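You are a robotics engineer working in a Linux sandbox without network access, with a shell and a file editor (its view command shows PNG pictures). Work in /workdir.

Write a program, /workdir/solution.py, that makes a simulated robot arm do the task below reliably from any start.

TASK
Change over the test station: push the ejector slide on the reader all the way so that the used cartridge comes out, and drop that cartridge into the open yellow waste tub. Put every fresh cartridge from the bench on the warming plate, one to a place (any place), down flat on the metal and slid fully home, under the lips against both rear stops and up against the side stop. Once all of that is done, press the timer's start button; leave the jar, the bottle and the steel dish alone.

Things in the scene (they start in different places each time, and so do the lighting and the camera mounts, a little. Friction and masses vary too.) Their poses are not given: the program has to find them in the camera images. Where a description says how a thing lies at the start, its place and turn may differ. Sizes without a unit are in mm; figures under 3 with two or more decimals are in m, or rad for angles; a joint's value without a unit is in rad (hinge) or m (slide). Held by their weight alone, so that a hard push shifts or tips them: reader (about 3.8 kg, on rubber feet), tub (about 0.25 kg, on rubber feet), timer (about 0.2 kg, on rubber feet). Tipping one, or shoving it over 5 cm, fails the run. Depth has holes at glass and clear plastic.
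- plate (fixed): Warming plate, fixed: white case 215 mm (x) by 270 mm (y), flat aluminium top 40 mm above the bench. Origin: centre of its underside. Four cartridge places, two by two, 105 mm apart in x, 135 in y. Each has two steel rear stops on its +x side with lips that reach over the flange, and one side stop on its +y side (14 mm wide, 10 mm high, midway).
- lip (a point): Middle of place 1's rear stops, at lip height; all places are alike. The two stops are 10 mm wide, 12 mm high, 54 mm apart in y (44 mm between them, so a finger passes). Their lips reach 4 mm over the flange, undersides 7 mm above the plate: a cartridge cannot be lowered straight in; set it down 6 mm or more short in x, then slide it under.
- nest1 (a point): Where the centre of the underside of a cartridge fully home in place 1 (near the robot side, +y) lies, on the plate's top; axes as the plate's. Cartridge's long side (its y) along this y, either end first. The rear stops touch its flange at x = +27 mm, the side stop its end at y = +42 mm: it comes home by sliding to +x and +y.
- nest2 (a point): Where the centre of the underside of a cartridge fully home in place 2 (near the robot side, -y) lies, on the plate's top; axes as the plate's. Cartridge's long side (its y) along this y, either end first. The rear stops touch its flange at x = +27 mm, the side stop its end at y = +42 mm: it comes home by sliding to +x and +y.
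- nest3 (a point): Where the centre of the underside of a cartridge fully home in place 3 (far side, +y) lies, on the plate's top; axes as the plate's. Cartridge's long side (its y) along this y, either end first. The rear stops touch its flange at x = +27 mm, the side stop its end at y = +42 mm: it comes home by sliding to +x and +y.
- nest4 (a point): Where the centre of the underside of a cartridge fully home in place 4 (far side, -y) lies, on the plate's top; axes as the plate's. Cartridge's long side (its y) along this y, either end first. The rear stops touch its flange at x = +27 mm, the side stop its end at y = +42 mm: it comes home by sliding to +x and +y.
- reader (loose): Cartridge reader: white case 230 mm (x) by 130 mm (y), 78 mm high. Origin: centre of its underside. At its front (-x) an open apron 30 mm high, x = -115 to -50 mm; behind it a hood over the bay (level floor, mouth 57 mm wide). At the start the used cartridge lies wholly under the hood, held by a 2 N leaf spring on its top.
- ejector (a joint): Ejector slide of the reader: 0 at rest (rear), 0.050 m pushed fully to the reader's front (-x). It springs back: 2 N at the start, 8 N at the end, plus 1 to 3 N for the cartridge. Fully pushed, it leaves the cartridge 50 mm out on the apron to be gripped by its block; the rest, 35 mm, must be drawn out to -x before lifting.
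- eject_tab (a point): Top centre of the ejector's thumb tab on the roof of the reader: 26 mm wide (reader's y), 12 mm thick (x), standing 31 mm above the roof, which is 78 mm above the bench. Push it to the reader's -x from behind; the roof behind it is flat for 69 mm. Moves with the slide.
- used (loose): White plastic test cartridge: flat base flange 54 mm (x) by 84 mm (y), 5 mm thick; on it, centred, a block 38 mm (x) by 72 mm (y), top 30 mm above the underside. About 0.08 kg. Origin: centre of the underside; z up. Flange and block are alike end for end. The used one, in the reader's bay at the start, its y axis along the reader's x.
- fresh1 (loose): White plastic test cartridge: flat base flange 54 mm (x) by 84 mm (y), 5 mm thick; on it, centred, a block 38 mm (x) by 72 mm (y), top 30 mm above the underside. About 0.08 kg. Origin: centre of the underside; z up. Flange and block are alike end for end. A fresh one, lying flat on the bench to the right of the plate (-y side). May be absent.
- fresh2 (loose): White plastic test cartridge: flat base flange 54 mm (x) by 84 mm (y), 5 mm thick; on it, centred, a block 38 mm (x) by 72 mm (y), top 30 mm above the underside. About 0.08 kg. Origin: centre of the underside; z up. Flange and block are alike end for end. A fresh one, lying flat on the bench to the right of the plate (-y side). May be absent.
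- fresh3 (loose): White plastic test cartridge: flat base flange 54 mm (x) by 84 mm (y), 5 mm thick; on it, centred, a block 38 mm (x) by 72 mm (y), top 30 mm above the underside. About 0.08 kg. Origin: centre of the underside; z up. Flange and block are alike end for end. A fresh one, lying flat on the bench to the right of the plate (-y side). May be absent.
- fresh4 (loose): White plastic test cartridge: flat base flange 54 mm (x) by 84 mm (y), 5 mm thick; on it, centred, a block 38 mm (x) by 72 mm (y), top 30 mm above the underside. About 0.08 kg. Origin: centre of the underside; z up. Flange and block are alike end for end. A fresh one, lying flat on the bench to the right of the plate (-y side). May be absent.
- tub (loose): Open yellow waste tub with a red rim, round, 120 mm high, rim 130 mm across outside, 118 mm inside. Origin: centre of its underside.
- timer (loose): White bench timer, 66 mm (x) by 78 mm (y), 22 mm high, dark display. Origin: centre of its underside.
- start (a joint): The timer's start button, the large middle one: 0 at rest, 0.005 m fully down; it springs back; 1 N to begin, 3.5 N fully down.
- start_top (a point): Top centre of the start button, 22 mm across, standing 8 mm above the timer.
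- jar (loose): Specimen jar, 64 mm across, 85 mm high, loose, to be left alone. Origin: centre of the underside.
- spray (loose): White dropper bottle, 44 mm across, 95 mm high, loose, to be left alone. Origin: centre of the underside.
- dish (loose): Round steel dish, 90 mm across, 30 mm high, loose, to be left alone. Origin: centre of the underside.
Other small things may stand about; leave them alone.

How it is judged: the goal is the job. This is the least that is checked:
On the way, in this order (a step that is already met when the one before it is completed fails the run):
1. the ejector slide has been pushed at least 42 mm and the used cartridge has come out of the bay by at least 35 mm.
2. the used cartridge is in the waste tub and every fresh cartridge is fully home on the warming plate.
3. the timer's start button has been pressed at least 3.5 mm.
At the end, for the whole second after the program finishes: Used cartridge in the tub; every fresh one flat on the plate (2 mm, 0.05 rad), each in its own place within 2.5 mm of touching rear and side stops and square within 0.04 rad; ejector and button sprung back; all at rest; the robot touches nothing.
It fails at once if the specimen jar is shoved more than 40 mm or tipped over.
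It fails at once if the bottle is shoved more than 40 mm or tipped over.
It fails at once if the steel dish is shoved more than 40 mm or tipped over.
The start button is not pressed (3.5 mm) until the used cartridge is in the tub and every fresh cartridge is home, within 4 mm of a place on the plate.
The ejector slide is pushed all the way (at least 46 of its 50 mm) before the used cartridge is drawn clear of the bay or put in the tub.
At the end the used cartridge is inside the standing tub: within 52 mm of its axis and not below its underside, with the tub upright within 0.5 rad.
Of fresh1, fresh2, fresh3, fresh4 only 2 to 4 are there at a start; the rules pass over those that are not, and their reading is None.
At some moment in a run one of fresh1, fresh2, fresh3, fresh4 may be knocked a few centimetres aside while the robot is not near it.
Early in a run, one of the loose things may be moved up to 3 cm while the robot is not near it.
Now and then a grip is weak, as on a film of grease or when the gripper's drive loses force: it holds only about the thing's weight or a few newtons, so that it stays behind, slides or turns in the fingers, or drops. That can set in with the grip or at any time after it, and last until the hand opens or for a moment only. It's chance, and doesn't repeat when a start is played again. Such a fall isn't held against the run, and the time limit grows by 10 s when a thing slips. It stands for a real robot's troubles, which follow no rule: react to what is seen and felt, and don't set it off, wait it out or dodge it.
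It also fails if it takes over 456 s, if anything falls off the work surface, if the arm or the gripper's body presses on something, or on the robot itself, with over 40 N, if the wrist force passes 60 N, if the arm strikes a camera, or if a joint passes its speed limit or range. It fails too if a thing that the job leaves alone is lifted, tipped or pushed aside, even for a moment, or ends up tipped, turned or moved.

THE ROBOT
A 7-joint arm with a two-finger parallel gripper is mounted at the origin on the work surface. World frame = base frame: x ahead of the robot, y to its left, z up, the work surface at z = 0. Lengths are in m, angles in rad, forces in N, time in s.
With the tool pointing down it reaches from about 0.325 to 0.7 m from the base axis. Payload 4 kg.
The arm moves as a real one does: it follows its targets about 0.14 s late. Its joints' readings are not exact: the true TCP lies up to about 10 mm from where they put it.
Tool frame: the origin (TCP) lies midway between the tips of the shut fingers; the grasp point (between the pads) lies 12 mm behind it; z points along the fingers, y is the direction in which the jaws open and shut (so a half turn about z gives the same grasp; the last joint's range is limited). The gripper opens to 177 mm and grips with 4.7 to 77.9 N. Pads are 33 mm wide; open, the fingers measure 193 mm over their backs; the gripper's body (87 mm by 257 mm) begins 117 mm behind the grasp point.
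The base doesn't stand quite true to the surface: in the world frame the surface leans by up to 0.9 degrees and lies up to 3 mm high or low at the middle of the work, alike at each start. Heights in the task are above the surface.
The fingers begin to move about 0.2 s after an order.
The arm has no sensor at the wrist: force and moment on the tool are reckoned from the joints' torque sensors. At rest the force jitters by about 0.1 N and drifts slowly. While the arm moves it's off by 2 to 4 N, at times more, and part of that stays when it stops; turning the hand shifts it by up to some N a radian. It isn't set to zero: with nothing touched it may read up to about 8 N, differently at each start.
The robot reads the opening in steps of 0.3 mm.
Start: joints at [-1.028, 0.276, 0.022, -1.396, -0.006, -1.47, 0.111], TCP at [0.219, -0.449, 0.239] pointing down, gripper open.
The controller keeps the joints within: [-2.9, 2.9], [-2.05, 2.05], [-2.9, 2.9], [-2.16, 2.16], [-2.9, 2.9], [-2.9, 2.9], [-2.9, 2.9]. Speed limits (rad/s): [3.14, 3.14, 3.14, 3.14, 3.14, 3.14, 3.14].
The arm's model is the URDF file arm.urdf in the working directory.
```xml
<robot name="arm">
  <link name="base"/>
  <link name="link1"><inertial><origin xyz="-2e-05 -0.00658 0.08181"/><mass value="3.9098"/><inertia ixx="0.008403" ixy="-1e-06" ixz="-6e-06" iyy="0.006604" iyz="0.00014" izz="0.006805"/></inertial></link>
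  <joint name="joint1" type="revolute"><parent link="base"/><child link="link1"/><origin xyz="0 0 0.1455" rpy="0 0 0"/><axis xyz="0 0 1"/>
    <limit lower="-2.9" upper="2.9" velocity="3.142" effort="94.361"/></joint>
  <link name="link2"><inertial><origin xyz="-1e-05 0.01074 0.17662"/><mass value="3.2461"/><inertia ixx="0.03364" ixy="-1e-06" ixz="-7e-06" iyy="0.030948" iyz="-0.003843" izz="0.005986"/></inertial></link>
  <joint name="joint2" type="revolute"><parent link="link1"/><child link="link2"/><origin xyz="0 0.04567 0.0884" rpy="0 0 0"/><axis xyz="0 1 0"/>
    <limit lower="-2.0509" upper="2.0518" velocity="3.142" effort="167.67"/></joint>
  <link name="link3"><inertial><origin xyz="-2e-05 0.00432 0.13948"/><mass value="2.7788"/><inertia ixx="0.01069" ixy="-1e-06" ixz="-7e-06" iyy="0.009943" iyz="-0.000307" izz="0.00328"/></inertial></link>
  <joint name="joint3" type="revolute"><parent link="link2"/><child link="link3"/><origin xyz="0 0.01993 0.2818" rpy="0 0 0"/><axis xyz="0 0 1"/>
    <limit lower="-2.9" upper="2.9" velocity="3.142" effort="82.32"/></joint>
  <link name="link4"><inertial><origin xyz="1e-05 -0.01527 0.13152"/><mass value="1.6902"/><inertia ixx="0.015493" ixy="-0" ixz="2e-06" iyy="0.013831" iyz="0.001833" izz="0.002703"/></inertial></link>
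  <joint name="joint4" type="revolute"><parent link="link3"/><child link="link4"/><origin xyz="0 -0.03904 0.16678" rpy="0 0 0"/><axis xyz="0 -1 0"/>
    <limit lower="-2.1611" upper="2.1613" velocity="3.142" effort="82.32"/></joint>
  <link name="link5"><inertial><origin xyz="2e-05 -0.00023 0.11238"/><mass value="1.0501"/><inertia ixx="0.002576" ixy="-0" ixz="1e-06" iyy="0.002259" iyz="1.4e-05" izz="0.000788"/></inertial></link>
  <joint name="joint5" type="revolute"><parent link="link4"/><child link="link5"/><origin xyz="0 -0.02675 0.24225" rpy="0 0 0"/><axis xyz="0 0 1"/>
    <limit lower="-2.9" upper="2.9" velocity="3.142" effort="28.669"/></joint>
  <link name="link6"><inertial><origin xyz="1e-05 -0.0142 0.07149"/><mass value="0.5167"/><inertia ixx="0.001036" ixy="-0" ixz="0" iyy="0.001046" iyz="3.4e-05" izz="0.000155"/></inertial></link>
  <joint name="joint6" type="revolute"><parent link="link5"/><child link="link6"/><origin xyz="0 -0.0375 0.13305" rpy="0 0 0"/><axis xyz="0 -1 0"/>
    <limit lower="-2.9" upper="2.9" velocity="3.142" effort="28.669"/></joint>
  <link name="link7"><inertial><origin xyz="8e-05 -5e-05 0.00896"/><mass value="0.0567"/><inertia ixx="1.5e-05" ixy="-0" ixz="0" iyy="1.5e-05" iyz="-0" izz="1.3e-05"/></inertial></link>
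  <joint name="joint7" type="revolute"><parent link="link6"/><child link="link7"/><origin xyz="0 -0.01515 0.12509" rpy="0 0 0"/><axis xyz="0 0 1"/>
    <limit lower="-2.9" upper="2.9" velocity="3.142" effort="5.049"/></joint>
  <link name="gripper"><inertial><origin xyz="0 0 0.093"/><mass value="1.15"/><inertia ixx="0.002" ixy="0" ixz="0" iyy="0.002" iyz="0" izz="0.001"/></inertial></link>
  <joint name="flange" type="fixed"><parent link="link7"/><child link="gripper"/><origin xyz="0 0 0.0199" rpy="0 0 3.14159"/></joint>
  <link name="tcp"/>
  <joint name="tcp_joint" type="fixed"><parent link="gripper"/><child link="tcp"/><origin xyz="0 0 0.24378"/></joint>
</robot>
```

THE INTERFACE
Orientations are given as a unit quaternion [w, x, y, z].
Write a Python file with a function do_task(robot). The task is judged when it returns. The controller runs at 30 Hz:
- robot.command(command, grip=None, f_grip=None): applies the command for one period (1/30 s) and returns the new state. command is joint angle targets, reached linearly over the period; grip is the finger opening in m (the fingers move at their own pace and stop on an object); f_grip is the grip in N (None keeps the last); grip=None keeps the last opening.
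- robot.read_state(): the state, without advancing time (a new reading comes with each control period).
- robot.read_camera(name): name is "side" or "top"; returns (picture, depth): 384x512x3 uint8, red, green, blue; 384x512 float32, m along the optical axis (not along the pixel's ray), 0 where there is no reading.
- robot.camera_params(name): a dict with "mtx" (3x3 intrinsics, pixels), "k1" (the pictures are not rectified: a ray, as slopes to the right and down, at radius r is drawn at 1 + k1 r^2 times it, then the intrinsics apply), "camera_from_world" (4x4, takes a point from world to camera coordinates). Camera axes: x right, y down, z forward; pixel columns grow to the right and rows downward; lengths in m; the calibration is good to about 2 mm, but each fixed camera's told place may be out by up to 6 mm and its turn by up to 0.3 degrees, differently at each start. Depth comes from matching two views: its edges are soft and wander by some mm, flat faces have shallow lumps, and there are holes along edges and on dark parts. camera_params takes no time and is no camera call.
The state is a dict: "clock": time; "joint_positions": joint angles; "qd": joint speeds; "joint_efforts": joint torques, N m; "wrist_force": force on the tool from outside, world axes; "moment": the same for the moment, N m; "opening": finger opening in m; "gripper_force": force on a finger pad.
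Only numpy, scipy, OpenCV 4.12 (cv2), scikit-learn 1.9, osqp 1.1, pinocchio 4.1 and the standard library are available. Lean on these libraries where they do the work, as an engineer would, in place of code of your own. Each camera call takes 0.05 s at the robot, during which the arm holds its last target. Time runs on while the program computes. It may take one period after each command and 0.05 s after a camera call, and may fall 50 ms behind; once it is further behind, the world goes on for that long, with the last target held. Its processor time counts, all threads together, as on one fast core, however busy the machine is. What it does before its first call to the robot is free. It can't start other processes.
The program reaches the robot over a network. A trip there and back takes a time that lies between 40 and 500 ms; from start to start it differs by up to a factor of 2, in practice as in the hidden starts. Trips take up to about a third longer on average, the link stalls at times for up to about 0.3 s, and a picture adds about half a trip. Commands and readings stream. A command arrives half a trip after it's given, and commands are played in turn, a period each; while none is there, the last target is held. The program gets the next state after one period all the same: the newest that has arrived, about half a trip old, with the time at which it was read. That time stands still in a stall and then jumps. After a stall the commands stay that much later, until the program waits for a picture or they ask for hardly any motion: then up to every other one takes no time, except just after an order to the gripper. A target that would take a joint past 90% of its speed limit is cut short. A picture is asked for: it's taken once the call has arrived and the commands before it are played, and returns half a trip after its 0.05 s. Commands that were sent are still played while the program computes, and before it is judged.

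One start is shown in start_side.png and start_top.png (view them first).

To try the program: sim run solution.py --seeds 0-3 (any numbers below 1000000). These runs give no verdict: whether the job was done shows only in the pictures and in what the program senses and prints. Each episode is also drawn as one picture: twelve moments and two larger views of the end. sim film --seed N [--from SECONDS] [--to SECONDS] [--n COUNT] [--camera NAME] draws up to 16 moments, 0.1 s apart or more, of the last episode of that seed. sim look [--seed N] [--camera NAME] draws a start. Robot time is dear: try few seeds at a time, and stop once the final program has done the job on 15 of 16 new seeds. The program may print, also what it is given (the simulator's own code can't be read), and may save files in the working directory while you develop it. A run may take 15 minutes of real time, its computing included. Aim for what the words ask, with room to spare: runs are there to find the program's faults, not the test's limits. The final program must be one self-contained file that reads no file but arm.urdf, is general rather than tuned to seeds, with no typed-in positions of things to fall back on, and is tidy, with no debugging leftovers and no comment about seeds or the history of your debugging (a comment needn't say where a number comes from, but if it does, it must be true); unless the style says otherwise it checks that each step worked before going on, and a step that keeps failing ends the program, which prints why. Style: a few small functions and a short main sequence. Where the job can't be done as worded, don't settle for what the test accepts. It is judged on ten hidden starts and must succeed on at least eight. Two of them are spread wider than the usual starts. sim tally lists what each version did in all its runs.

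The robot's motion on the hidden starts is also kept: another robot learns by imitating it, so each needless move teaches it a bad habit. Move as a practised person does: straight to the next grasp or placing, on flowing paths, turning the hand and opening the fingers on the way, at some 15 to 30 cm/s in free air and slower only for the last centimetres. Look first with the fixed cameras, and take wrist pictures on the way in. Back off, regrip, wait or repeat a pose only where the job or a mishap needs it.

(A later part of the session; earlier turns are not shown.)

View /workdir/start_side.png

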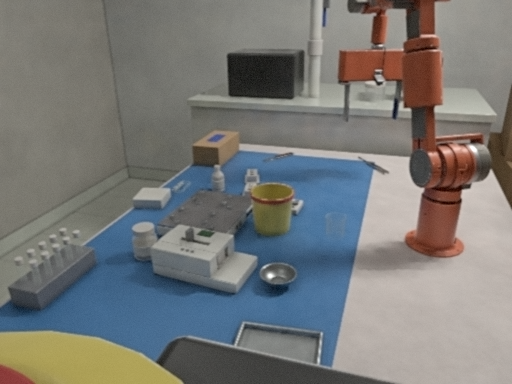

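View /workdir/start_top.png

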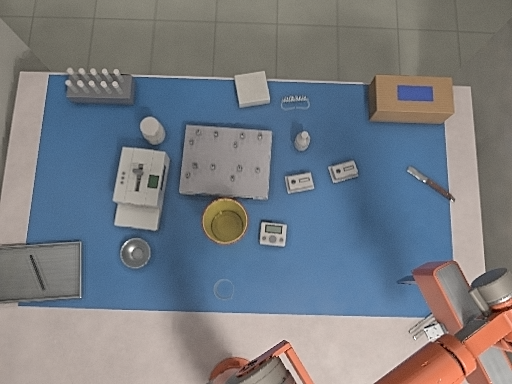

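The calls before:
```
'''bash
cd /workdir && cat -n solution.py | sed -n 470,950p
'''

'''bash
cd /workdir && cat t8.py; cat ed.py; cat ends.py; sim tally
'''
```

```text
   470	        if self.ahead_of_mouth(pose) > FLANGE_HALF_LENGTH:  # clear of the bay, so free to have turned
   471	            turns = np.linspace(-0.7, 0.7, 15)
   472	            score, pose = self.view.match(evidence, z - 0.006, BLOCK, pose, 0.02, turns, 0.002)[0]
   473	        return Cartridge(pose, APRON_TOP, True, BLOCK) if score > 0.3 else None
   474	
   475	    def ahead_of_mouth(self, pose):
   476	        return MOUTH_X - to_local(self.reader, pose[:2])[0]
   477	
   478	    def find_stray(self):
   479	        """A fallen cartridge in any attitude: the largest new white heap of its size in plain sight."""
   480	        view, xy = self.view, self.surface[..., :2]
   481	        new = (self.surface[..., 2] > self.ground + 0.014) & (view.red > 0.7 * view.blue)
   482	        new &= outside(xy - WORKSPACE[0][:2], 2 * np.array(WORKSPACE[1])) < 0.08
   483	        new &= np.linalg.norm(xy - self.tub[:2], axis=-1) > TUB_RADIUS + 0.005
   484	        for pose in [c.pose for c in self.cartridges] + [self.nests[i] for i in self.taken]:
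   485	            new &= outside(to_local(pose, xy), BLOCK) > 0.008
   486	        new = cv2.morphologyEx(new.astype(np.uint8), cv2.MORPH_OPEN, np.ones((5, 5)))
   487	        _, labels, stats, _ = cv2.connectedComponentsWithStats(new)
   488	        for label in 1 + np.argsort(-stats[1:, cv2.CC_STAT_AREA]):
   489	            heap = self.surface[labels == label]
   490	            centre, size, degrees = cv2.minAreaRect(heap[:, :2] * 1000)
   491	            around = cv2.dilate((labels == label).astype(np.uint8), np.ones((5, 5))) > 0
   492	            if 18 < min(size) < 75 and 45 < max(size) < 110 and not self.covered[around].any():
   493	                yaw = np.radians(degrees) + (np.pi / 2 if size[0] > size[1] else 0)
   494	                z = max(np.percentile(heap[:, 2], 70) - BLOCK_TOP, -0.005)
   495	                return Cartridge(np.r_[np.divide(centre, 1000), yaw], z, False, np.sort(size) / 1000)
   496	        return None
   497	
   498	    def find_used(self):
   499	        """The used cartridge after a slip: on the apron, upright elsewhere, or tumbled."""
   500	        self.find_reader()
   501	        fallen = [c for c in self.cartridges if all(apart(c.pose, f.pose) > 0.08 for f in self.fresh)]
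   502	        return self.find_ejected() or next(iter(fallen), None) or self.find_stray()
   503	
   504	    def find_fresh(self):
   505	        return next(iter(self.loose()), None) or self.find_stray()
   506	
   507	
   508	# ---------------------------------------------------------------- arm
   509	
   510	class Course:
   511	    """A rounded path with the hand turning along its level part, and the speed limits on it."""
   512	
   513	    def __init__(self, points, first_yaw, last_yaw, guard, delay):
   514	        path, arc = rounded_path(points)
   515	        level = np.r_[0, np.cumsum(np.linalg.norm(np.diff(path[:, :2], axis=0), axis=1) + 1e-7)]
   516	        u = level / level[-1]
   517	        self.poses = np.c_[path, first_yaw + (last_yaw - first_yaw) * u * u * (3 - 2 * u)]
   518	        self.slopes = np.gradient(self.poses, arc, axis=0)
   519	        self.arc, self.length, self.direction = arc, arc[-1], self.slopes[-1, :3]
   520	        bent = abs(self.slopes[:, :3] - self.direction).sum(1) > 0.1
   521	        self.last_straight = self.length - arc[bent].max(initial=0)
   522	        curvature = np.linalg.norm(np.gradient(self.slopes[:, :3], arc, axis=0), axis=1)
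   523	        limits = np.sqrt(ACCELERATION / (curvature + 1e-6)).clip(0.01, SPEED)
   524	        if guard:
   525	            near, guarded = arc > self.length - 0.055, arc > self.length - guard.within
   526	            limits[near] = limits[near].clip(0, guard.approach)
   527	            limits[guarded] = guard.lead / delay
   528	        limits = np.minimum(limits, TURN_RATE / (abs(self.slopes[:, 3]) + 1e-6))
   529	        braking = 2 * BRAKING * arc
   530	        self.limits = np.sqrt(np.minimum.accumulate((limits ** 2 + braking)[::-1])[::-1] - braking)
   531	
   532	    def at(self, s):
   533	        return np.array([np.interp(s, self.arc, column) for column in self.poses.T])
   534	
   535	    def left(self, point):
   536	        """How much of the path lies ahead of a point near it."""
   537	        i = np.linalg.norm(self.poses[:, :3] - point, axis=1).argmin()
   538	        return self.length - self.arc[i] - (point - self.poses[i, :3]) @ self.slopes[i, :3]
   539	
   540	    def next_speed(self, s, speed, room):
   541	        """The speed for the next period, such that the target stops within `room`."""
   542	        return min(speed + ACCELERATION * DT, np.interp(s, self.arc, self.limits),
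   543	                   np.sqrt(2 * BRAKING * room), room / 0.1 + 0.005, room / DT)
   544	
   545	    def target(self, s, lead):
   546	        """The pose to send at s, `lead` farther along the tangent."""
   547	        return self.at(s) + lead * self.slopes[min(np.searchsorted(self.arc, s), len(self.arc) - 1)]
   548	
   549	
   550	class Arm:
   551	    """Cartesian moves with the tool pointing down; yaw is the direction in which the jaws open."""
   552	
   553	    def __init__(self, robot, bench):
   554	        self.robot, self.bench = robot, pin.SE3(bench)
   555	        self.model = pin.buildModelFromUrdf("arm.urdf")
   556	        self.data, self.frame = self.model.createData(), self.model.getFrameId("tcp")
   557	        self.offset, self.sightings = np.zeros(3), []
   558	        self.readings = deque(maxlen=6)
   559	        self.note(robot.read_state())
   560	        self.delay = 0.35  # from sending a target to reading its effect; judged from the pictures' delay
   561	        self.q = self.state["joint_positions"].copy()
   562	        tool = self.tool(self.q)
   563	        self.target, self.yaw = tool.translation, np.arctan2(tool.rotation[1, 1], tool.rotation[0, 1])
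   564	        self.rest_force = self.force
   565	        self.held = None  # width of what the fingers hold
   566	
   567	    def tool(self, q):
   568	        pin.framesForwardKinematics(self.model, self.data, q)
   569	        return self.bench.actInv(self.data.oMf[self.frame])
   570	
   571	    def note(self, state):
   572	        self.state = state
   573	        if not self.readings or state["clock"] > self.readings[-1][0]:
   574	            self.readings.append((state["clock"], self.tool(state["joint_positions"]).translation,
   575	                                  state["wrist_force"], state["opening"]))
   576	
   577	    @property
   578	    def aim(self):
   579	        """Where the fingertips are told to be."""
   580	        return self.target + self.offset
   581	
   582	    @property
   583	    def tip(self):
   584	        """Where the fingertips were at the last reading."""
   585	        return self.readings[-1][1] + self.offset
   586	
   587	    @property
   588	    def force(self):
   589	        return np.mean([reading[2] for reading in list(self.readings)[-3:]], axis=0)
   590	
   591	    def calibrate(self, view):
   592	        """Compare the hand in a picture just taken with the arm's own reading."""
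   593	        asked = self.state["clock"]
   594	        self.note(self.robot.read_state())
   595	        if self.state["clock"] > asked:
   596	            self.delay += 0.5 * (np.clip(0.65 * (self.state["clock"] - asked), 0.2, 0.6) - self.delay)
   597	        tool = self.tool(self.state["joint_positions"])
   598	        tip = tool.translation
   599	        offset = view.find_hand(tool.act(-PANEL_HEIGHT * UP), np.arctan2(*tool.rotation[1::-1, 1]))
   600	        if offset is not None:
   601	            self.sightings.append((tip[:2], offset))
   602	        self.use_offset_for(tip)
   603	
   604	    def use_offset_for(self, point):
   605	        if self.sightings:
   606	            places, offsets = map(np.array, zip(*self.sightings))
   607	            weights = (((places - point[:2]) ** 2).sum(1) + 0.07 ** 2) ** -2
   608	            weights /= 1 + (np.linalg.norm(offsets - np.median(offsets, axis=0), axis=1) / 0.008) ** 4
   609	            self.offset = np.average(offsets, axis=0, weights=weights)
   610	
   611	    def nearest_yaw(self, yaw, point):
   612	        """Of the yaws that give the same grasp, the nearest that the last joint can reach."""
   613	        options = self.yaw + half_turn_wrap(yaw - self.yaw) + np.array([0, -np.pi, np.pi])
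   614	        swing = np.arctan2(point[1], point[0]) - np.arctan2(self.target[1], self.target[0])
   615	        reachable = options[abs(self.q[6] + swing - (options - self.yaw)) < 2.6]
   616	        return reachable[abs(reachable - self.yaw).argmin()]
   617	
   618	    def command(self, point, yaw, opening=None):
   619	        goal = pin.SE3(np.column_stack([axis(yaw + np.pi / 2), axis(yaw), -UP]), point)
   620	        joints = [0, 1, 3, 4, 5, 6]  # the third joint stays put, which keeps the elbow upright
   621	        self.q = self.q.copy()
   622	        for _ in range(2):
   623	            error = pin.log6(self.tool(self.q).actInv(goal)).vector
   624	            jacobian = pin.computeFrameJacobian(self.model, self.data, self.q, self.frame, pin.LOCAL)[:, joints]
   625	            self.q[joints] += np.linalg.solve(jacobian.T @ jacobian + 1e-5 * np.eye(6), jacobian.T @ error)
   626	        self.q = self.q.clip(self.model.lowerPositionLimit + 0.02, self.model.upperPositionLimit - 0.02)
   627	        self.note(self.robot.command(self.q, opening, GRIP_FORCE))
   628	
   629	    def hold(self, opening=None):
   630	        self.command(self.target, self.yaw, opening)
   631	
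   632	    def stalled(self, direction):
   633	        (t0, p0, *_), (t1, p1, *_) = self.readings[-4], self.readings[-1]
   634	        return (p1 - p0) @ direction < 0.0015 * (t1 - t0)
   635	
   636	    def move(self, points, yaw=None, opening=None, guard=None, wait=True):
   637	        """Flow through the points. A guarded move ends at a contact, and says if there was one.
   638	
   639	        Unless it waits, a guarded move ends as soon as its last target is sent.
   640	        """
   641	        course = Course([self.target] + [point - self.offset for point in points],
   642	                        self.yaw, self.yaw if yaw is None else yaw, guard, self.delay)
   643	        baseline = self.force
   644	        too_hard = max(35, np.linalg.norm(baseline - self.rest_force) + 10)
   645	        began = free_at = self.state["clock"]
   646	        s, speed, stop, slipped = 0.0, 0.0, course.length, False
   647	        while True:
   648	            now, reached = self.readings[-1][:2]
   649	            left = course.left(reached)
   650	            bound = min(stop, course.length - min(left, guard.within) + guard.lead) if guard else stop
   651	            room = max(bound - s, 0)
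   652	            if slipped and room < 0.001:
   653	                raise Mishap("the cartridge slipped from the fingers")
   654	            if guard:
   655	                if left > course.last_straight:
   656	                    baseline = self.force
   657	                if room > 0.001 or now < began + self.delay + 0.2 or not self.stalled(course.direction):
   658	                    free_at = now
   659	                elif ((baseline - self.force) @ course.direction > guard.force
   660	                      or now > free_at + self.delay + 0.4):
   661	                    return True
   662	            if course.length - s < 1e-5 and (not (guard and wait) or left < 0.0015):
   663	                return False
   664	            if np.linalg.norm(self.force - self.rest_force) > too_hard:
   665	                self.target = reached + 0.002 * UP
   666	                raise Mishap("the hand ran into something")
   667	            if not slipped and self.held and abs(self.state["opening"] - self.held) > 0.02:
   668	                slipped, stop = True, min(stop, s + speed ** 2 / (2 * BRAKING))
   669	            speed = course.next_speed(s, speed, room)
   670	            s += speed * DT
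   671	            *target, self.yaw = course.at(s)
   672	            self.target = np.array(target)
   673	            ahead = course.target(s, min(speed * SERVO_LEAD, max(bound - s, 0)))
   674	            self.command(ahead[:3], ahead[3], opening)
   675	
   676	    def feel(self, goal, guard, via=(), yaw=None, opening=None, preload=0.0005):
   677	        """Move towards a goal where contact is expected, and on by `guard.within` if there is none."""
   678	        before = via[-1] if len(via) else self.aim
   679	        direction = (goal - before) / np.linalg.norm(goal - before)
   680	        touched = self.move([*via, goal + guard.within * direction], yaw, opening, guard)
   681	        if touched:
   682	            self.ease(direction, preload)
   683	        return touched
   684	
   685	    def ease(self, direction, preload):
   686	        """Bring the target back to `preload` ahead of the hand."""
   687	        self.target = self.target - direction * ((self.aim - self.tip) @ direction - preload)
   688	
   689	    def await_fingers(self, done):
   690	        for _ in range(75):
   691	            if done([reading[3] for reading in self.readings]):
   692	                return True
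   693	            self.hold()
   694	        return False
   695	
   696	
   697	# ---------------------------------------------------------------- planning
   698	
   699	def route(arm, scene, goal, rise=0.0):
   700	    """Corner points of a way up, across and down to the goal: round tall things, or over them."""
   701	    arm.use_offset_for(goal)
   702	    start = arm.aim
   703	    radius, hang = (0.068, GRIP_HEIGHT) if arm.held else (0.058, 0.0)
   704	    height = max(CRUISE_HEIGHT, goal[2] + rise)
   705	    points = scene.surface[scene.surface[..., 2] > height - 0.025]
   706	    span = goal[:2] - start[:2]
   707	    distance = np.linalg.norm(span)
   708	    detour = []
   709	    if len(points) and distance > 0.002:
   710	        tree = cKDTree(points[:, :2])
   711	        side = np.array([-span[1], span[0]]) / distance
   712	        ends = tree.query([start[:2], goal[:2]])[0] - 0.003
   713	        options = [[]] + [[start[:2] + share * span + sign * swerve * side]
   714	                          for swerve in (0.025, 0.05, 0.08, 0.11) for share in (0.5, 0.25, 0.75)
   715	                          for sign in (1, -1)]
   716	        for detour in options if ends.min() > 0.025 else []:
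   717	            path, arc = rounded_path([start[:2], *detour, goal[:2]], 0.008)
   718	            needed = np.minimum(ends[0] + 0.4 * arc, ends[1] + 0.4 * (arc[-1] - arc)).clip(0, radius)
   719	            reach = np.linalg.norm(path, axis=1)
   720	            if np.all(tree.query(path)[0] > needed) and 0.33 < reach.min() and reach.max() < 0.74:
   721	                break
   722	        else:
   723	            detour = []
   724	            path, _ = rounded_path([start[:2], goal[:2]], 0.008)
   725	            under = cKDTree(path).query(points[:, :2])[0] < radius
   726	            height = max(height, points[under, 2].max(initial=0) + hang + 0.03)
   727	    corners = [np.r_[start[:2], max(height, start[2])]] + [np.r_[xy, height] for xy in detour]
   728	    return corners + [np.r_[goal[:2], height]]
   729	
   730	
   731	def lookout(arm, scene, targets, then):
   732	    """The place on the shortest way to `then` from which the arm hides none of the targets."""
   733	    camera = scene.camera.position
   734	    sights = np.array(targets) - camera
   735	    sights /= np.linalg.norm(sights, axis=1, keepdims=True)
   736	    places = (grid((0.4, 0.8), 0.025) + then[:2]).reshape(-1, 2)
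   737	    reach = np.linalg.norm(places, axis=1)
   738	    places = places[(reach > 0.34) & (reach < 0.62) & (places[:, 0] > 0.22)]
   739	    tall = scene.surface[scene.surface[..., 2] > CRUISE_HEIGHT - 0.025]
   740	    places = places[cKDTree(tall[:, :2]).query(places)[0] > 0.06]
   741	    tips = np.c_[places, np.full(len(places), CRUISE_HEIGHT)]
   742	    out = np.c_[places, np.zeros(len(places))] / np.linalg.norm(places, axis=1, keepdims=True)
   743	    left = np.cross(UP, out)
   744	    # The arm as spheres: the hand's body, the wrist, the forearm.
   745	    spheres = [(tips + z * UP + t * axis(arm.yaw), 0.04)
   746	               for z in (0.14, 0.23) for t in np.linspace(-0.1, 0.1, 5)]
   747	    spheres += [(tips + 0.39 * UP + t * left, 0.055) for t in (0.0, 0.04, 0.08)]
   748	    spheres += [(tips + (0.39 + 0.45 * t) * UP + 0.05 * left - t * out, 0.055)
   749	                for t in (0.07, 0.14, 0.21, 0.28)]
   750	    hidden = np.zeros((len(tips), len(sights)), bool)
   751	    for centres, radius in spheres:
   752	        relative = centres - camera
   753	        hidden |= (relative ** 2).sum(1)[:, None] - (relative @ sights.T) ** 2 < radius ** 2
   754	    cost = np.linalg.norm(places - arm.aim[:2], axis=1) + 1.5 * np.linalg.norm(places - then[:2], axis=1)
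   755	    return tips[(cost + hidden.sum(1)).argmin()]
   756	
   757	
   758	def choose_grasp(scene, cartridge):
   759	    """Across the block if the fingers have room there, otherwise end to end."""
   760	    tip = np.r_[cartridge.pose[:2], cartridge.z + GRIP_HEIGHT]
   761	    points = scene.surface[scene.surface[..., 2] > tip[2] + 0.003]
   762	    local = to_local(cartridge.pose, points[:, :2])
   763	    others = outside(local, cartridge.size) > 0.009
   764	    options = []
   765	    for side in (0, 1):
   766	        along, across = abs(local[others, side]), abs(local[others, 1 - side])
   767	        width = cartridge.size[side]
   768	        for gap in (0.012, 0.008, 0.005):
   769	            back = width / 2 + gap + FINGER_THICKNESS
   770	            under = points[others, 2][(along < back + 0.004) & (across < PAD_HALF_WIDTH + 0.004)]
   771	            grasp = Grasp(tip, cartridge.pose[2] + side * np.pi / 2, width + 2 * gap,
   772	                          under.max(initial=cartridge.z + BLOCK_TOP))
   773	            options.append((max(len(under), 2), grasp))
   774	    return min(options, key=lambda option: option[0])[1]
   775	
   776	
   777	# ---------------------------------------------------------------- steps
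   778	
   779	def look_from_aside(arm, scene, targets, then):
   780	    place = lookout(arm, scene, targets, then)
   781	    if apart(place, arm.aim) > 0.002 or arm.aim[2] < place[2] - 0.002:
   782	        arm.move(route(arm, scene, place) + [place])
   783	    scene.look()
   784	
   785	
   786	def let_go(arm, by=0.018):
   787	    """Order the fingers open; returns the test of their having done so."""
   788	    width, arm.held = arm.state["opening"], None
   789	    arm.hold(width + by)
   790	    return lambda openings: openings[-1] > width + by / 2
   791	
   792	
   793	def back_off(arm, scene, mishap, start):
   794	    """After a mishap: let go, and look over the way that the hand has come."""
   795	    print(mishap)
   796	    arm.await_fingers(let_go(arm))
   797	    way = np.linspace(start[:2], arm.aim[:2], 5)
   798	    look_from_aside(arm, scene, np.vstack([patch(xy, 0.05, 0.04)[::4] for xy in way]), arm.aim)
   799	
   800	
   801	def search(arm, scene, find, sides):
   802	    """What `find` makes out in the last picture, or else in one of each half of the bench."""
   803	    middle, (half, _) = WORKSPACE
   804	    for side in sides:
   805	        found = find()
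   806	        if found:
   807	            return found
   808	        look_from_aside(arm, scene, patch(middle + (0, side * half, 0), half, BLOCK_TOP), arm.aim)
   809	    return find()
   810	
   811	
   812	def grip(arm):
   813	    """Wait for the shutting fingers to come to rest on something."""
   814	    def at_rest(openings):
   815	        return openings[-1] < 0.015 or np.ptp(openings[-3:]) < 0.0005 and arm.state["gripper_force"] > 0.2
   816	
   817	    if not arm.await_fingers(at_rest) or arm.state["opening"] < 0.015:
   818	        raise Mishap("the fingers missed the cartridge")
   819	    arm.held = arm.state["opening"]
   820	
   821	
   822	def pick(arm, scene, grasp, via=None):
   823	    """Come down over the cartridge and grip it, taking a picture while the fingers shut."""
   824	    via = via or route(arm, scene, grasp.tip, 0.045)
   825	    guard = Guard(grasp.highest + 0.001 - grasp.tip[2], 0.0055, 10.0)
   826	    if arm.move(via + [grasp.tip], arm.nearest_yaw(grasp.yaw, grasp.tip), grasp.opening, guard, wait=False):
   827	        arm.ease(-UP, -0.002)
   828	        raise Mishap("a finger came down on something")
   829	    arm.hold(0.0)
   830	    scene.look()
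   831	    grip(arm)
   832	
   833	
   834	def release(arm, scene):
   835	    """Open the fingers, taking a picture meanwhile."""
   836	    opened = let_go(arm)
   837	    scene.look()
   838	    if not arm.await_fingers(opened):
   839	        raise Failure("the fingers do not open")
   840	    scene.cartridges = [c for c in scene.cartridges if apart(c.pose, arm.aim) > 0.035]
   841	
   842	
   843	def eject(arm, scene):
   844	    """Push the tab to its end stop with shut fingers, lift them off, and see the cartridge out."""
   845	    def behind_tab(gap, height):
   846	        return np.r_[to_bench(scene.reader, (TAB_BACK_X + PAD_HALF_WIDTH + gap, 0)), ROOF_TOP + height]
   847	
   848	    def across():
   849	        return arm.nearest_yaw(scene.reader[2] + np.pi / 2, scene.reader)
   850	
   851	    for _ in range(TRIES):
   852	        above = behind_tab(0.014, 0.055)
   853	        arm.move(route(arm, scene, above, 0.02) + [above], across(), 0.0)
   854	        scene.look()
   855	        scene.find_reader()
   856	        # The push slopes down, so that the fingers' friction presses the reader onto its feet.
   857	        via = [behind_tab(0.014, 0.055), behind_tab(0.014, 0.021), behind_tab(0.002, 0.020)]
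   858	        arm.feel(behind_tab(-STROKE, 0.012), Guard(0.009, 0.011, 6.0, 0.06), via, across(), preload=0.004)
   859	        arm.move([behind_tab(0.012 - STROKE, 0.016), behind_tab(0.014 - STROKE, 0.037)])
   860	        arm.hold(OPENING)
   861	        scene.look()
   862	        scene.find_reader()
   863	        used = scene.find_ejected()
   864	        if used and scene.ahead_of_mouth(used.pose) + FLANGE_HALF_LENGTH > STROKE - 0.003:
   865	            return used
   866	        print("the ejector did not go all the way")
   867	    raise Failure("the used cartridge does not come out")
   868	
   869	
   870	def drop_in_tub(arm, scene, used):
   871	    """Grip the used cartridge, draw it clear of the hood if need be, and let it go over the tub."""
   872	    ahead = scene.ahead_of_mouth(used.pose)
   873	    if used.flat and used.z == APRON_TOP and ahead < FLANGE_HALF_LENGTH + 0.008:
   874	        out = -axis(scene.reader[2])
   875	        shift = out * np.clip(PAD_HALF_WIDTH + 0.011 - ahead, 0, 0.016)  # keeps the fingers off the hood
   876	        tip = np.r_[used.pose[:2], APRON_TOP + GRIP_HEIGHT] + shift
   877	        over_roof = outside(to_local(scene.reader, arm.aim[:2]), ROOF) < 0 and arm.aim[2] > TAB_TOP
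   878	        pick(arm, scene, Grasp(tip, scene.reader[2] + np.pi / 2, OPENING, APRON_TOP + BLOCK_TOP),
   879	             [np.r_[tip[:2], arm.aim[2]]] if over_roof else None)
   880	        clear = arm.aim + out * max(FLANGE_HALF_LENGTH + 0.001 - ahead, 0.001)
   881	        draw = [clear, clear + 0.009 * out]
   882	    else:
   883	        shift, draw = np.zeros(3), []
   884	        pick(arm, scene, choose_grasp(scene, used))
   885	    yaw = arm.nearest_yaw(0.0, scene.tub)
   886	    over = np.r_[scene.tub[:2] + rotation(yaw - arm.yaw) @ shift[:2], TUB_TOP + GRIP_HEIGHT + 0.003]
   887	    height = TUB_TOP + 0.06  # clears the rim even if the cartridge swings down in the fingers
   888	    foot = draw[-1] if draw else arm.aim
   889	    arm.move(draw + [np.r_[foot[:2], height], np.r_[over[:2], height], over], yaw)
   890	    release(arm, scene)
   891	
   892	
   893	def discard(arm, scene, used):
   894	    """Get the used cartridge into the tub, finding it again if it slips."""
   895	    for _ in range(TRIES):
   896	        try:
   897	            drop_in_tub(arm, scene, used)
   898	            return
   899	        except Mishap as mishap:
   900	            back_off(arm, scene, mishap, used.pose)
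   901	        used = search(arm, scene, lambda: scene.discarded or scene.find_used(), (1, -1))
   902	        if scene.discarded:
   903	            return
   904	        if used is None:
   905	            raise Failure("the used cartridge is lost")
   906	    raise Failure("the used cartridge does not get into the tub")
   907	
   908	
   909	def set_down(arm, scene, nest, yaw, level):
   910	    """Carry the cartridge to just short of the nest and lower it until it bears on the plate."""
   911	    goal = np.r_[to_bench(nest, -SET_DOWN_SHORT), PLATE_TOP + GRIP_HEIGHT]
   912	    hang = 0.0 if level else 0.02
   913	    high = goal + hang * UP
   914	    guard = Guard(0.008 + hang, 0.0025, 4.0)
   915	    if not arm.feel(high, guard, route(arm, scene, high, 0.045), yaw, preload=-0.0002):
   916	        raise Mishap("the cartridge did not touch down")
   917	    if arm.tip[2] > goal[2] + 0.004:
   918	        print("the cartridge sits crooked in the fingers")
   919	        arm.await_fingers(let_go(arm, 0.010))
   920	        arm.move([goal], guard=Guard(arm.aim[2] - goal[2], 0.005, 6.0), wait=False)
   921	        arm.hold(0.0)
   922	        grip(arm)
   923	
   924	
   925	def slide_home(arm, nest, yaw):
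   926	    """Slide the held cartridge to the side stop, then along it under the lips to the rear stops.
   927	
   928	    The arm is soft sideways, so the push left on the side stop keeps the cartridge against it.
   929	    """
   930	    rear, side = axis(nest[2]), axis(nest[2] + np.pi / 2)
   931	    felt = True
   932	    for direction, guard, preload in ((side, Guard(0.022, 0.011, 2.5, 0.05), 0.008),
   933	                                      (rear, Guard(0.012, 0.0055, 3.0, 0.04), 0.001)):
   934	        gap = max((nest[:2] - arm.aim[:2]) @ direction[:2], 0.001)
   935	        felt &= arm.feel(arm.aim + gap * direction, guard, yaw=yaw, preload=preload)
   936	    arm.ease(side, 0.002)
   937	    return felt
   938	
   939	
   940	def load(arm, scene, cartridge):
   941	    """Bring one fresh cartridge home from wherever it lies."""
   942	    grasp = choose_grasp(scene, cartridge)
   943	    own, misfit = scene.nest_of(cartridge), scene.misfit(cartridge)
   944	    pick(arm, scene, grasp)
   945	    index = scene.free_nest() if own is None else own
   946	    nest = scene.nests[index]
   947	    yaw = arm.nearest_yaw(nest[2] + grasp.yaw - cartridge.pose[2], nest)
   948	    can_slide = misfit is not None and np.all(abs(misfit + (0.008, 0.008, 0)) < (0.011, 0.011, 0.1))
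   949	    if not can_slide:
   950	        if misfit is not None and -0.010 < misfit[0] + FLANGE_HALF_LENGTH * abs(np.sin(misfit[2])) < 0.02:
```

```text
from rp import *
import inspect,textwrap
np.set_printoptions(precision=1)
data=[]
for k in (3,4,5,6,12,13,14,15,16,17,18,19,20):
    L,r,c,a=get(k); sc=S.Scene(c,a); vs=[S.View(c,*p[0]) for p in L['pics'][-2:]]; data.append((sc,vs,[x for v in vs for x in v.find_cartridges(.04,sc.plate,.14)]))
def plate(sc,mode):
    v=sc.view; pose=v.find_face(S.PLATE,.04,*S.WORKSPACE,.6,.02)[1]
    if mode=='depth': return pose
    t={'ratio':(v.red-v.blue)/(v.red+v.blue),'diff':v.red-v.blue,'lin':(v.red/255)**2.2-(v.blue/255)**2.2,'red':v.red}[mode.split()[0]]
    hi=np.median(v.sample(t,pose,.04,(.09,.12),.005)); lo=np.percentile(v.sample(t,pose,.04,(.13,.16),.005),12)
    e=np.clip(1.5*(2*t-hi-lo)/(hi-lo),-1,1).astype(np.float32)
    if 'grad' in mode:
        out=[]
        R=v.sample(t.astype(np.float32),pose,.04,(.12,.15),.0005,2); gx,gy=np.gradient(cv2.GaussianBlur(R,(0,0),2))
        def pk(p,c): p=p[c-10:c+11]; i=p.argmax(); return (i+S.peak_shift(p,i)-10)*.0005
        fx=[pk(-np.median(gx[:,a:a+240],1),240+215) for a in (50,310)]; yl=pk(np.median(gy[80:440],0),300-270); yh=pk(-np.median(gy[80:440],0),300+270)
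        d=np.array([np.mean(fx)-(yh-yl)/2,(yl+yh)/2]); return np.r_[S.to_bench(pose,d),pose[2]+(fx[0]-fx[1])/.13]
    if 'both' in mode:
        d=(pose[0]-.1075-v.camera.position[0])*.04/v.camera.position[2]; p=np.r_[S.to_bench(pose,(-d/2,0)),pose[2]]
        p=v.match(e,.04,(.215+d,.27),p,.005,np.linspace(-.02,.02,5),.002)[0][1]; return np.r_[S.to_bench(p,(d/2,0)),p[2]]
    e[S.to_local(pose,v.points[...,:2])[...,0]<-.09]=0
    return v.match(e,.04,S.PLATE,pose,.005,np.linspace(-.02,.02,5),.002)[0][1]
for mode in ('depth','ratio','diff','lin','ratio both','diff both','red grad','diff grad','ratio grad'):
    m=[]
    for sc,vs,cs in data:
        p=plate(sc,mode); l=np.array([S.to_local(p,x.pose[:2]) for x in cs]); d=l[:,None]-S.NESTS; m+=list(d[np.arange(len(l)),np.linalg.norm(d,axis=2).argmin(1)]*1e3)
    m=np.array(m); print(mode,m.mean(0),m.std(0).round(2).tolist(),(m-m.mean(0)).min(0),(m-m.mean(0)).max(0))
src=textwrap.dedent(inspect.getsource(S.View.fit_marks))
hp="    window=window/cv2.GaussianBlur(window,(0,0),%s)*1; template=template/cv2.GaussianBlur(template,(0,0),%s)\n    try:"
cl="    window=window/cv2.GaussianBlur(cv2.morphologyEx(cv2.GaussianBlur(window,(0,0),1.5),cv2.MORPH_CLOSE,np.ones((%d,%d))),(0,0),3)\n    try:"
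for name,rep in (('base','    try:'),('hp4',hp%(4,4)),('hp8',hp%(8,8)),('cl',cl%(19,19))):
  for mg in (.004,.007):
    exec(src.replace("    try:",rep).replace("- 0.004",f"- np.array([{mg},.003])"),S.__dict__); S.View.fit_marks=S.fit_marks
    m=np.array([sc.misfit(x) for sc,vs,_ in data for v in vs for x in v.find_cartridges(.04,sc.plate,.14)])*1e3
    print(name,mg,len(m),m.mean(0),m.std(0).round(2).tolist(),m.min(0),m.max(0))
sc,vs,_=data[-1]; o=[np.hstack([v.sample(v.green,n,.07,(.04,.055),.00025,2)[::-1,::-1] for n in sc.nests]) for v in vs]
cv2.imwrite('a.png',np.clip(np.vstack(o),0,255).astype(np.uint8))
def edit(*pairs):
    s=open('solution.py').read()
    for a,b in pairs:
        assert s.count(a)==1,(s.count(a),a)
        s=s.replace(a,b)
    open('solution.py','w').write(s)
import cv2,sys,glob,numpy as np
o=[]
for s in sys.argv[1:]:
    f=sorted(glob.glob(f'pics/film_*_{s}.png'),key=lambda x:int(x.split('_')[1]))[-1]; I=cv2.imread(f)[675:]
    I=cv2.resize(I[110:350,90:450],None,fx=1.4,fy=1.4,interpolation=2); cv2.putText(I,s,(5,20),0,.7,(0,255,255),2); o.append(I)
cv2.imwrite('a.png',np.vstack([np.hstack(o[i:i+4]) for i in range(0,len(o),4)]))
versions 1-2: 8 runs
version 3, probe.py: 1 runs, on seeds 0; peak wrist force 17 N, highest fall 0 mm, largest shift of a thing to be left alone 0 mm
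version 4, probe2.py: 1 runs, on seeds 0; peak wrist force 28 N, highest fall 0 mm, largest shift of a thing to be left alone 0 mm
version 5, test.py: 1 runs, on seeds 0; peak wrist force 60 N, highest fall 0 mm, largest shift of a thing to be left alone 0 mm
version 6, test.py: 1 runs, on seeds 0; peak wrist force 20 N, highest fall 74 mm, largest shift of a thing to be left alone 0 mm
version 7, test.py: 2 runs, on seeds 0-1; peak wrist force 21 N, highest fall 75 mm, largest shift of a thing to be left alone 0 mm
version 8, test.py: 3 runs, on seeds 1-3; peak wrist force 21 N, highest fall 77 mm, largest shift of a thing to be left alone 0 mm
version 9, test.py: 3 runs, on seeds 4-6; peak wrist force 20 N, highest fall 101 mm, largest shift of a thing to be left alone 4 mm
version 10, test.py: 3 runs, on seeds 4-6; peak wrist force 42 N, highest fall 73 mm, largest shift of a thing to be left alone 2 mm
version 11, test.py: 3 runs, on seeds 6-8; peak wrist force 44 N, highest fall 114 mm, largest shift of a thing to be left alone 0 mm
version 12, test.py: 4 runs, on seeds 10-13; peak wrist force 20 N, highest fall 69 mm, largest shift of a thing to be left alone 0 mm
version 13, solution.py as it stands: 8 runs, on seeds 100-107; peak wrist force 33 N, highest fall 82 mm, largest shift of a thing to be left alone 0 mm
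version 14, test.py: 1 runs, on seeds 105; peak wrist force 21 N, highest fall 83 mm, largest shift of a thing to be left alone 0 mm
```

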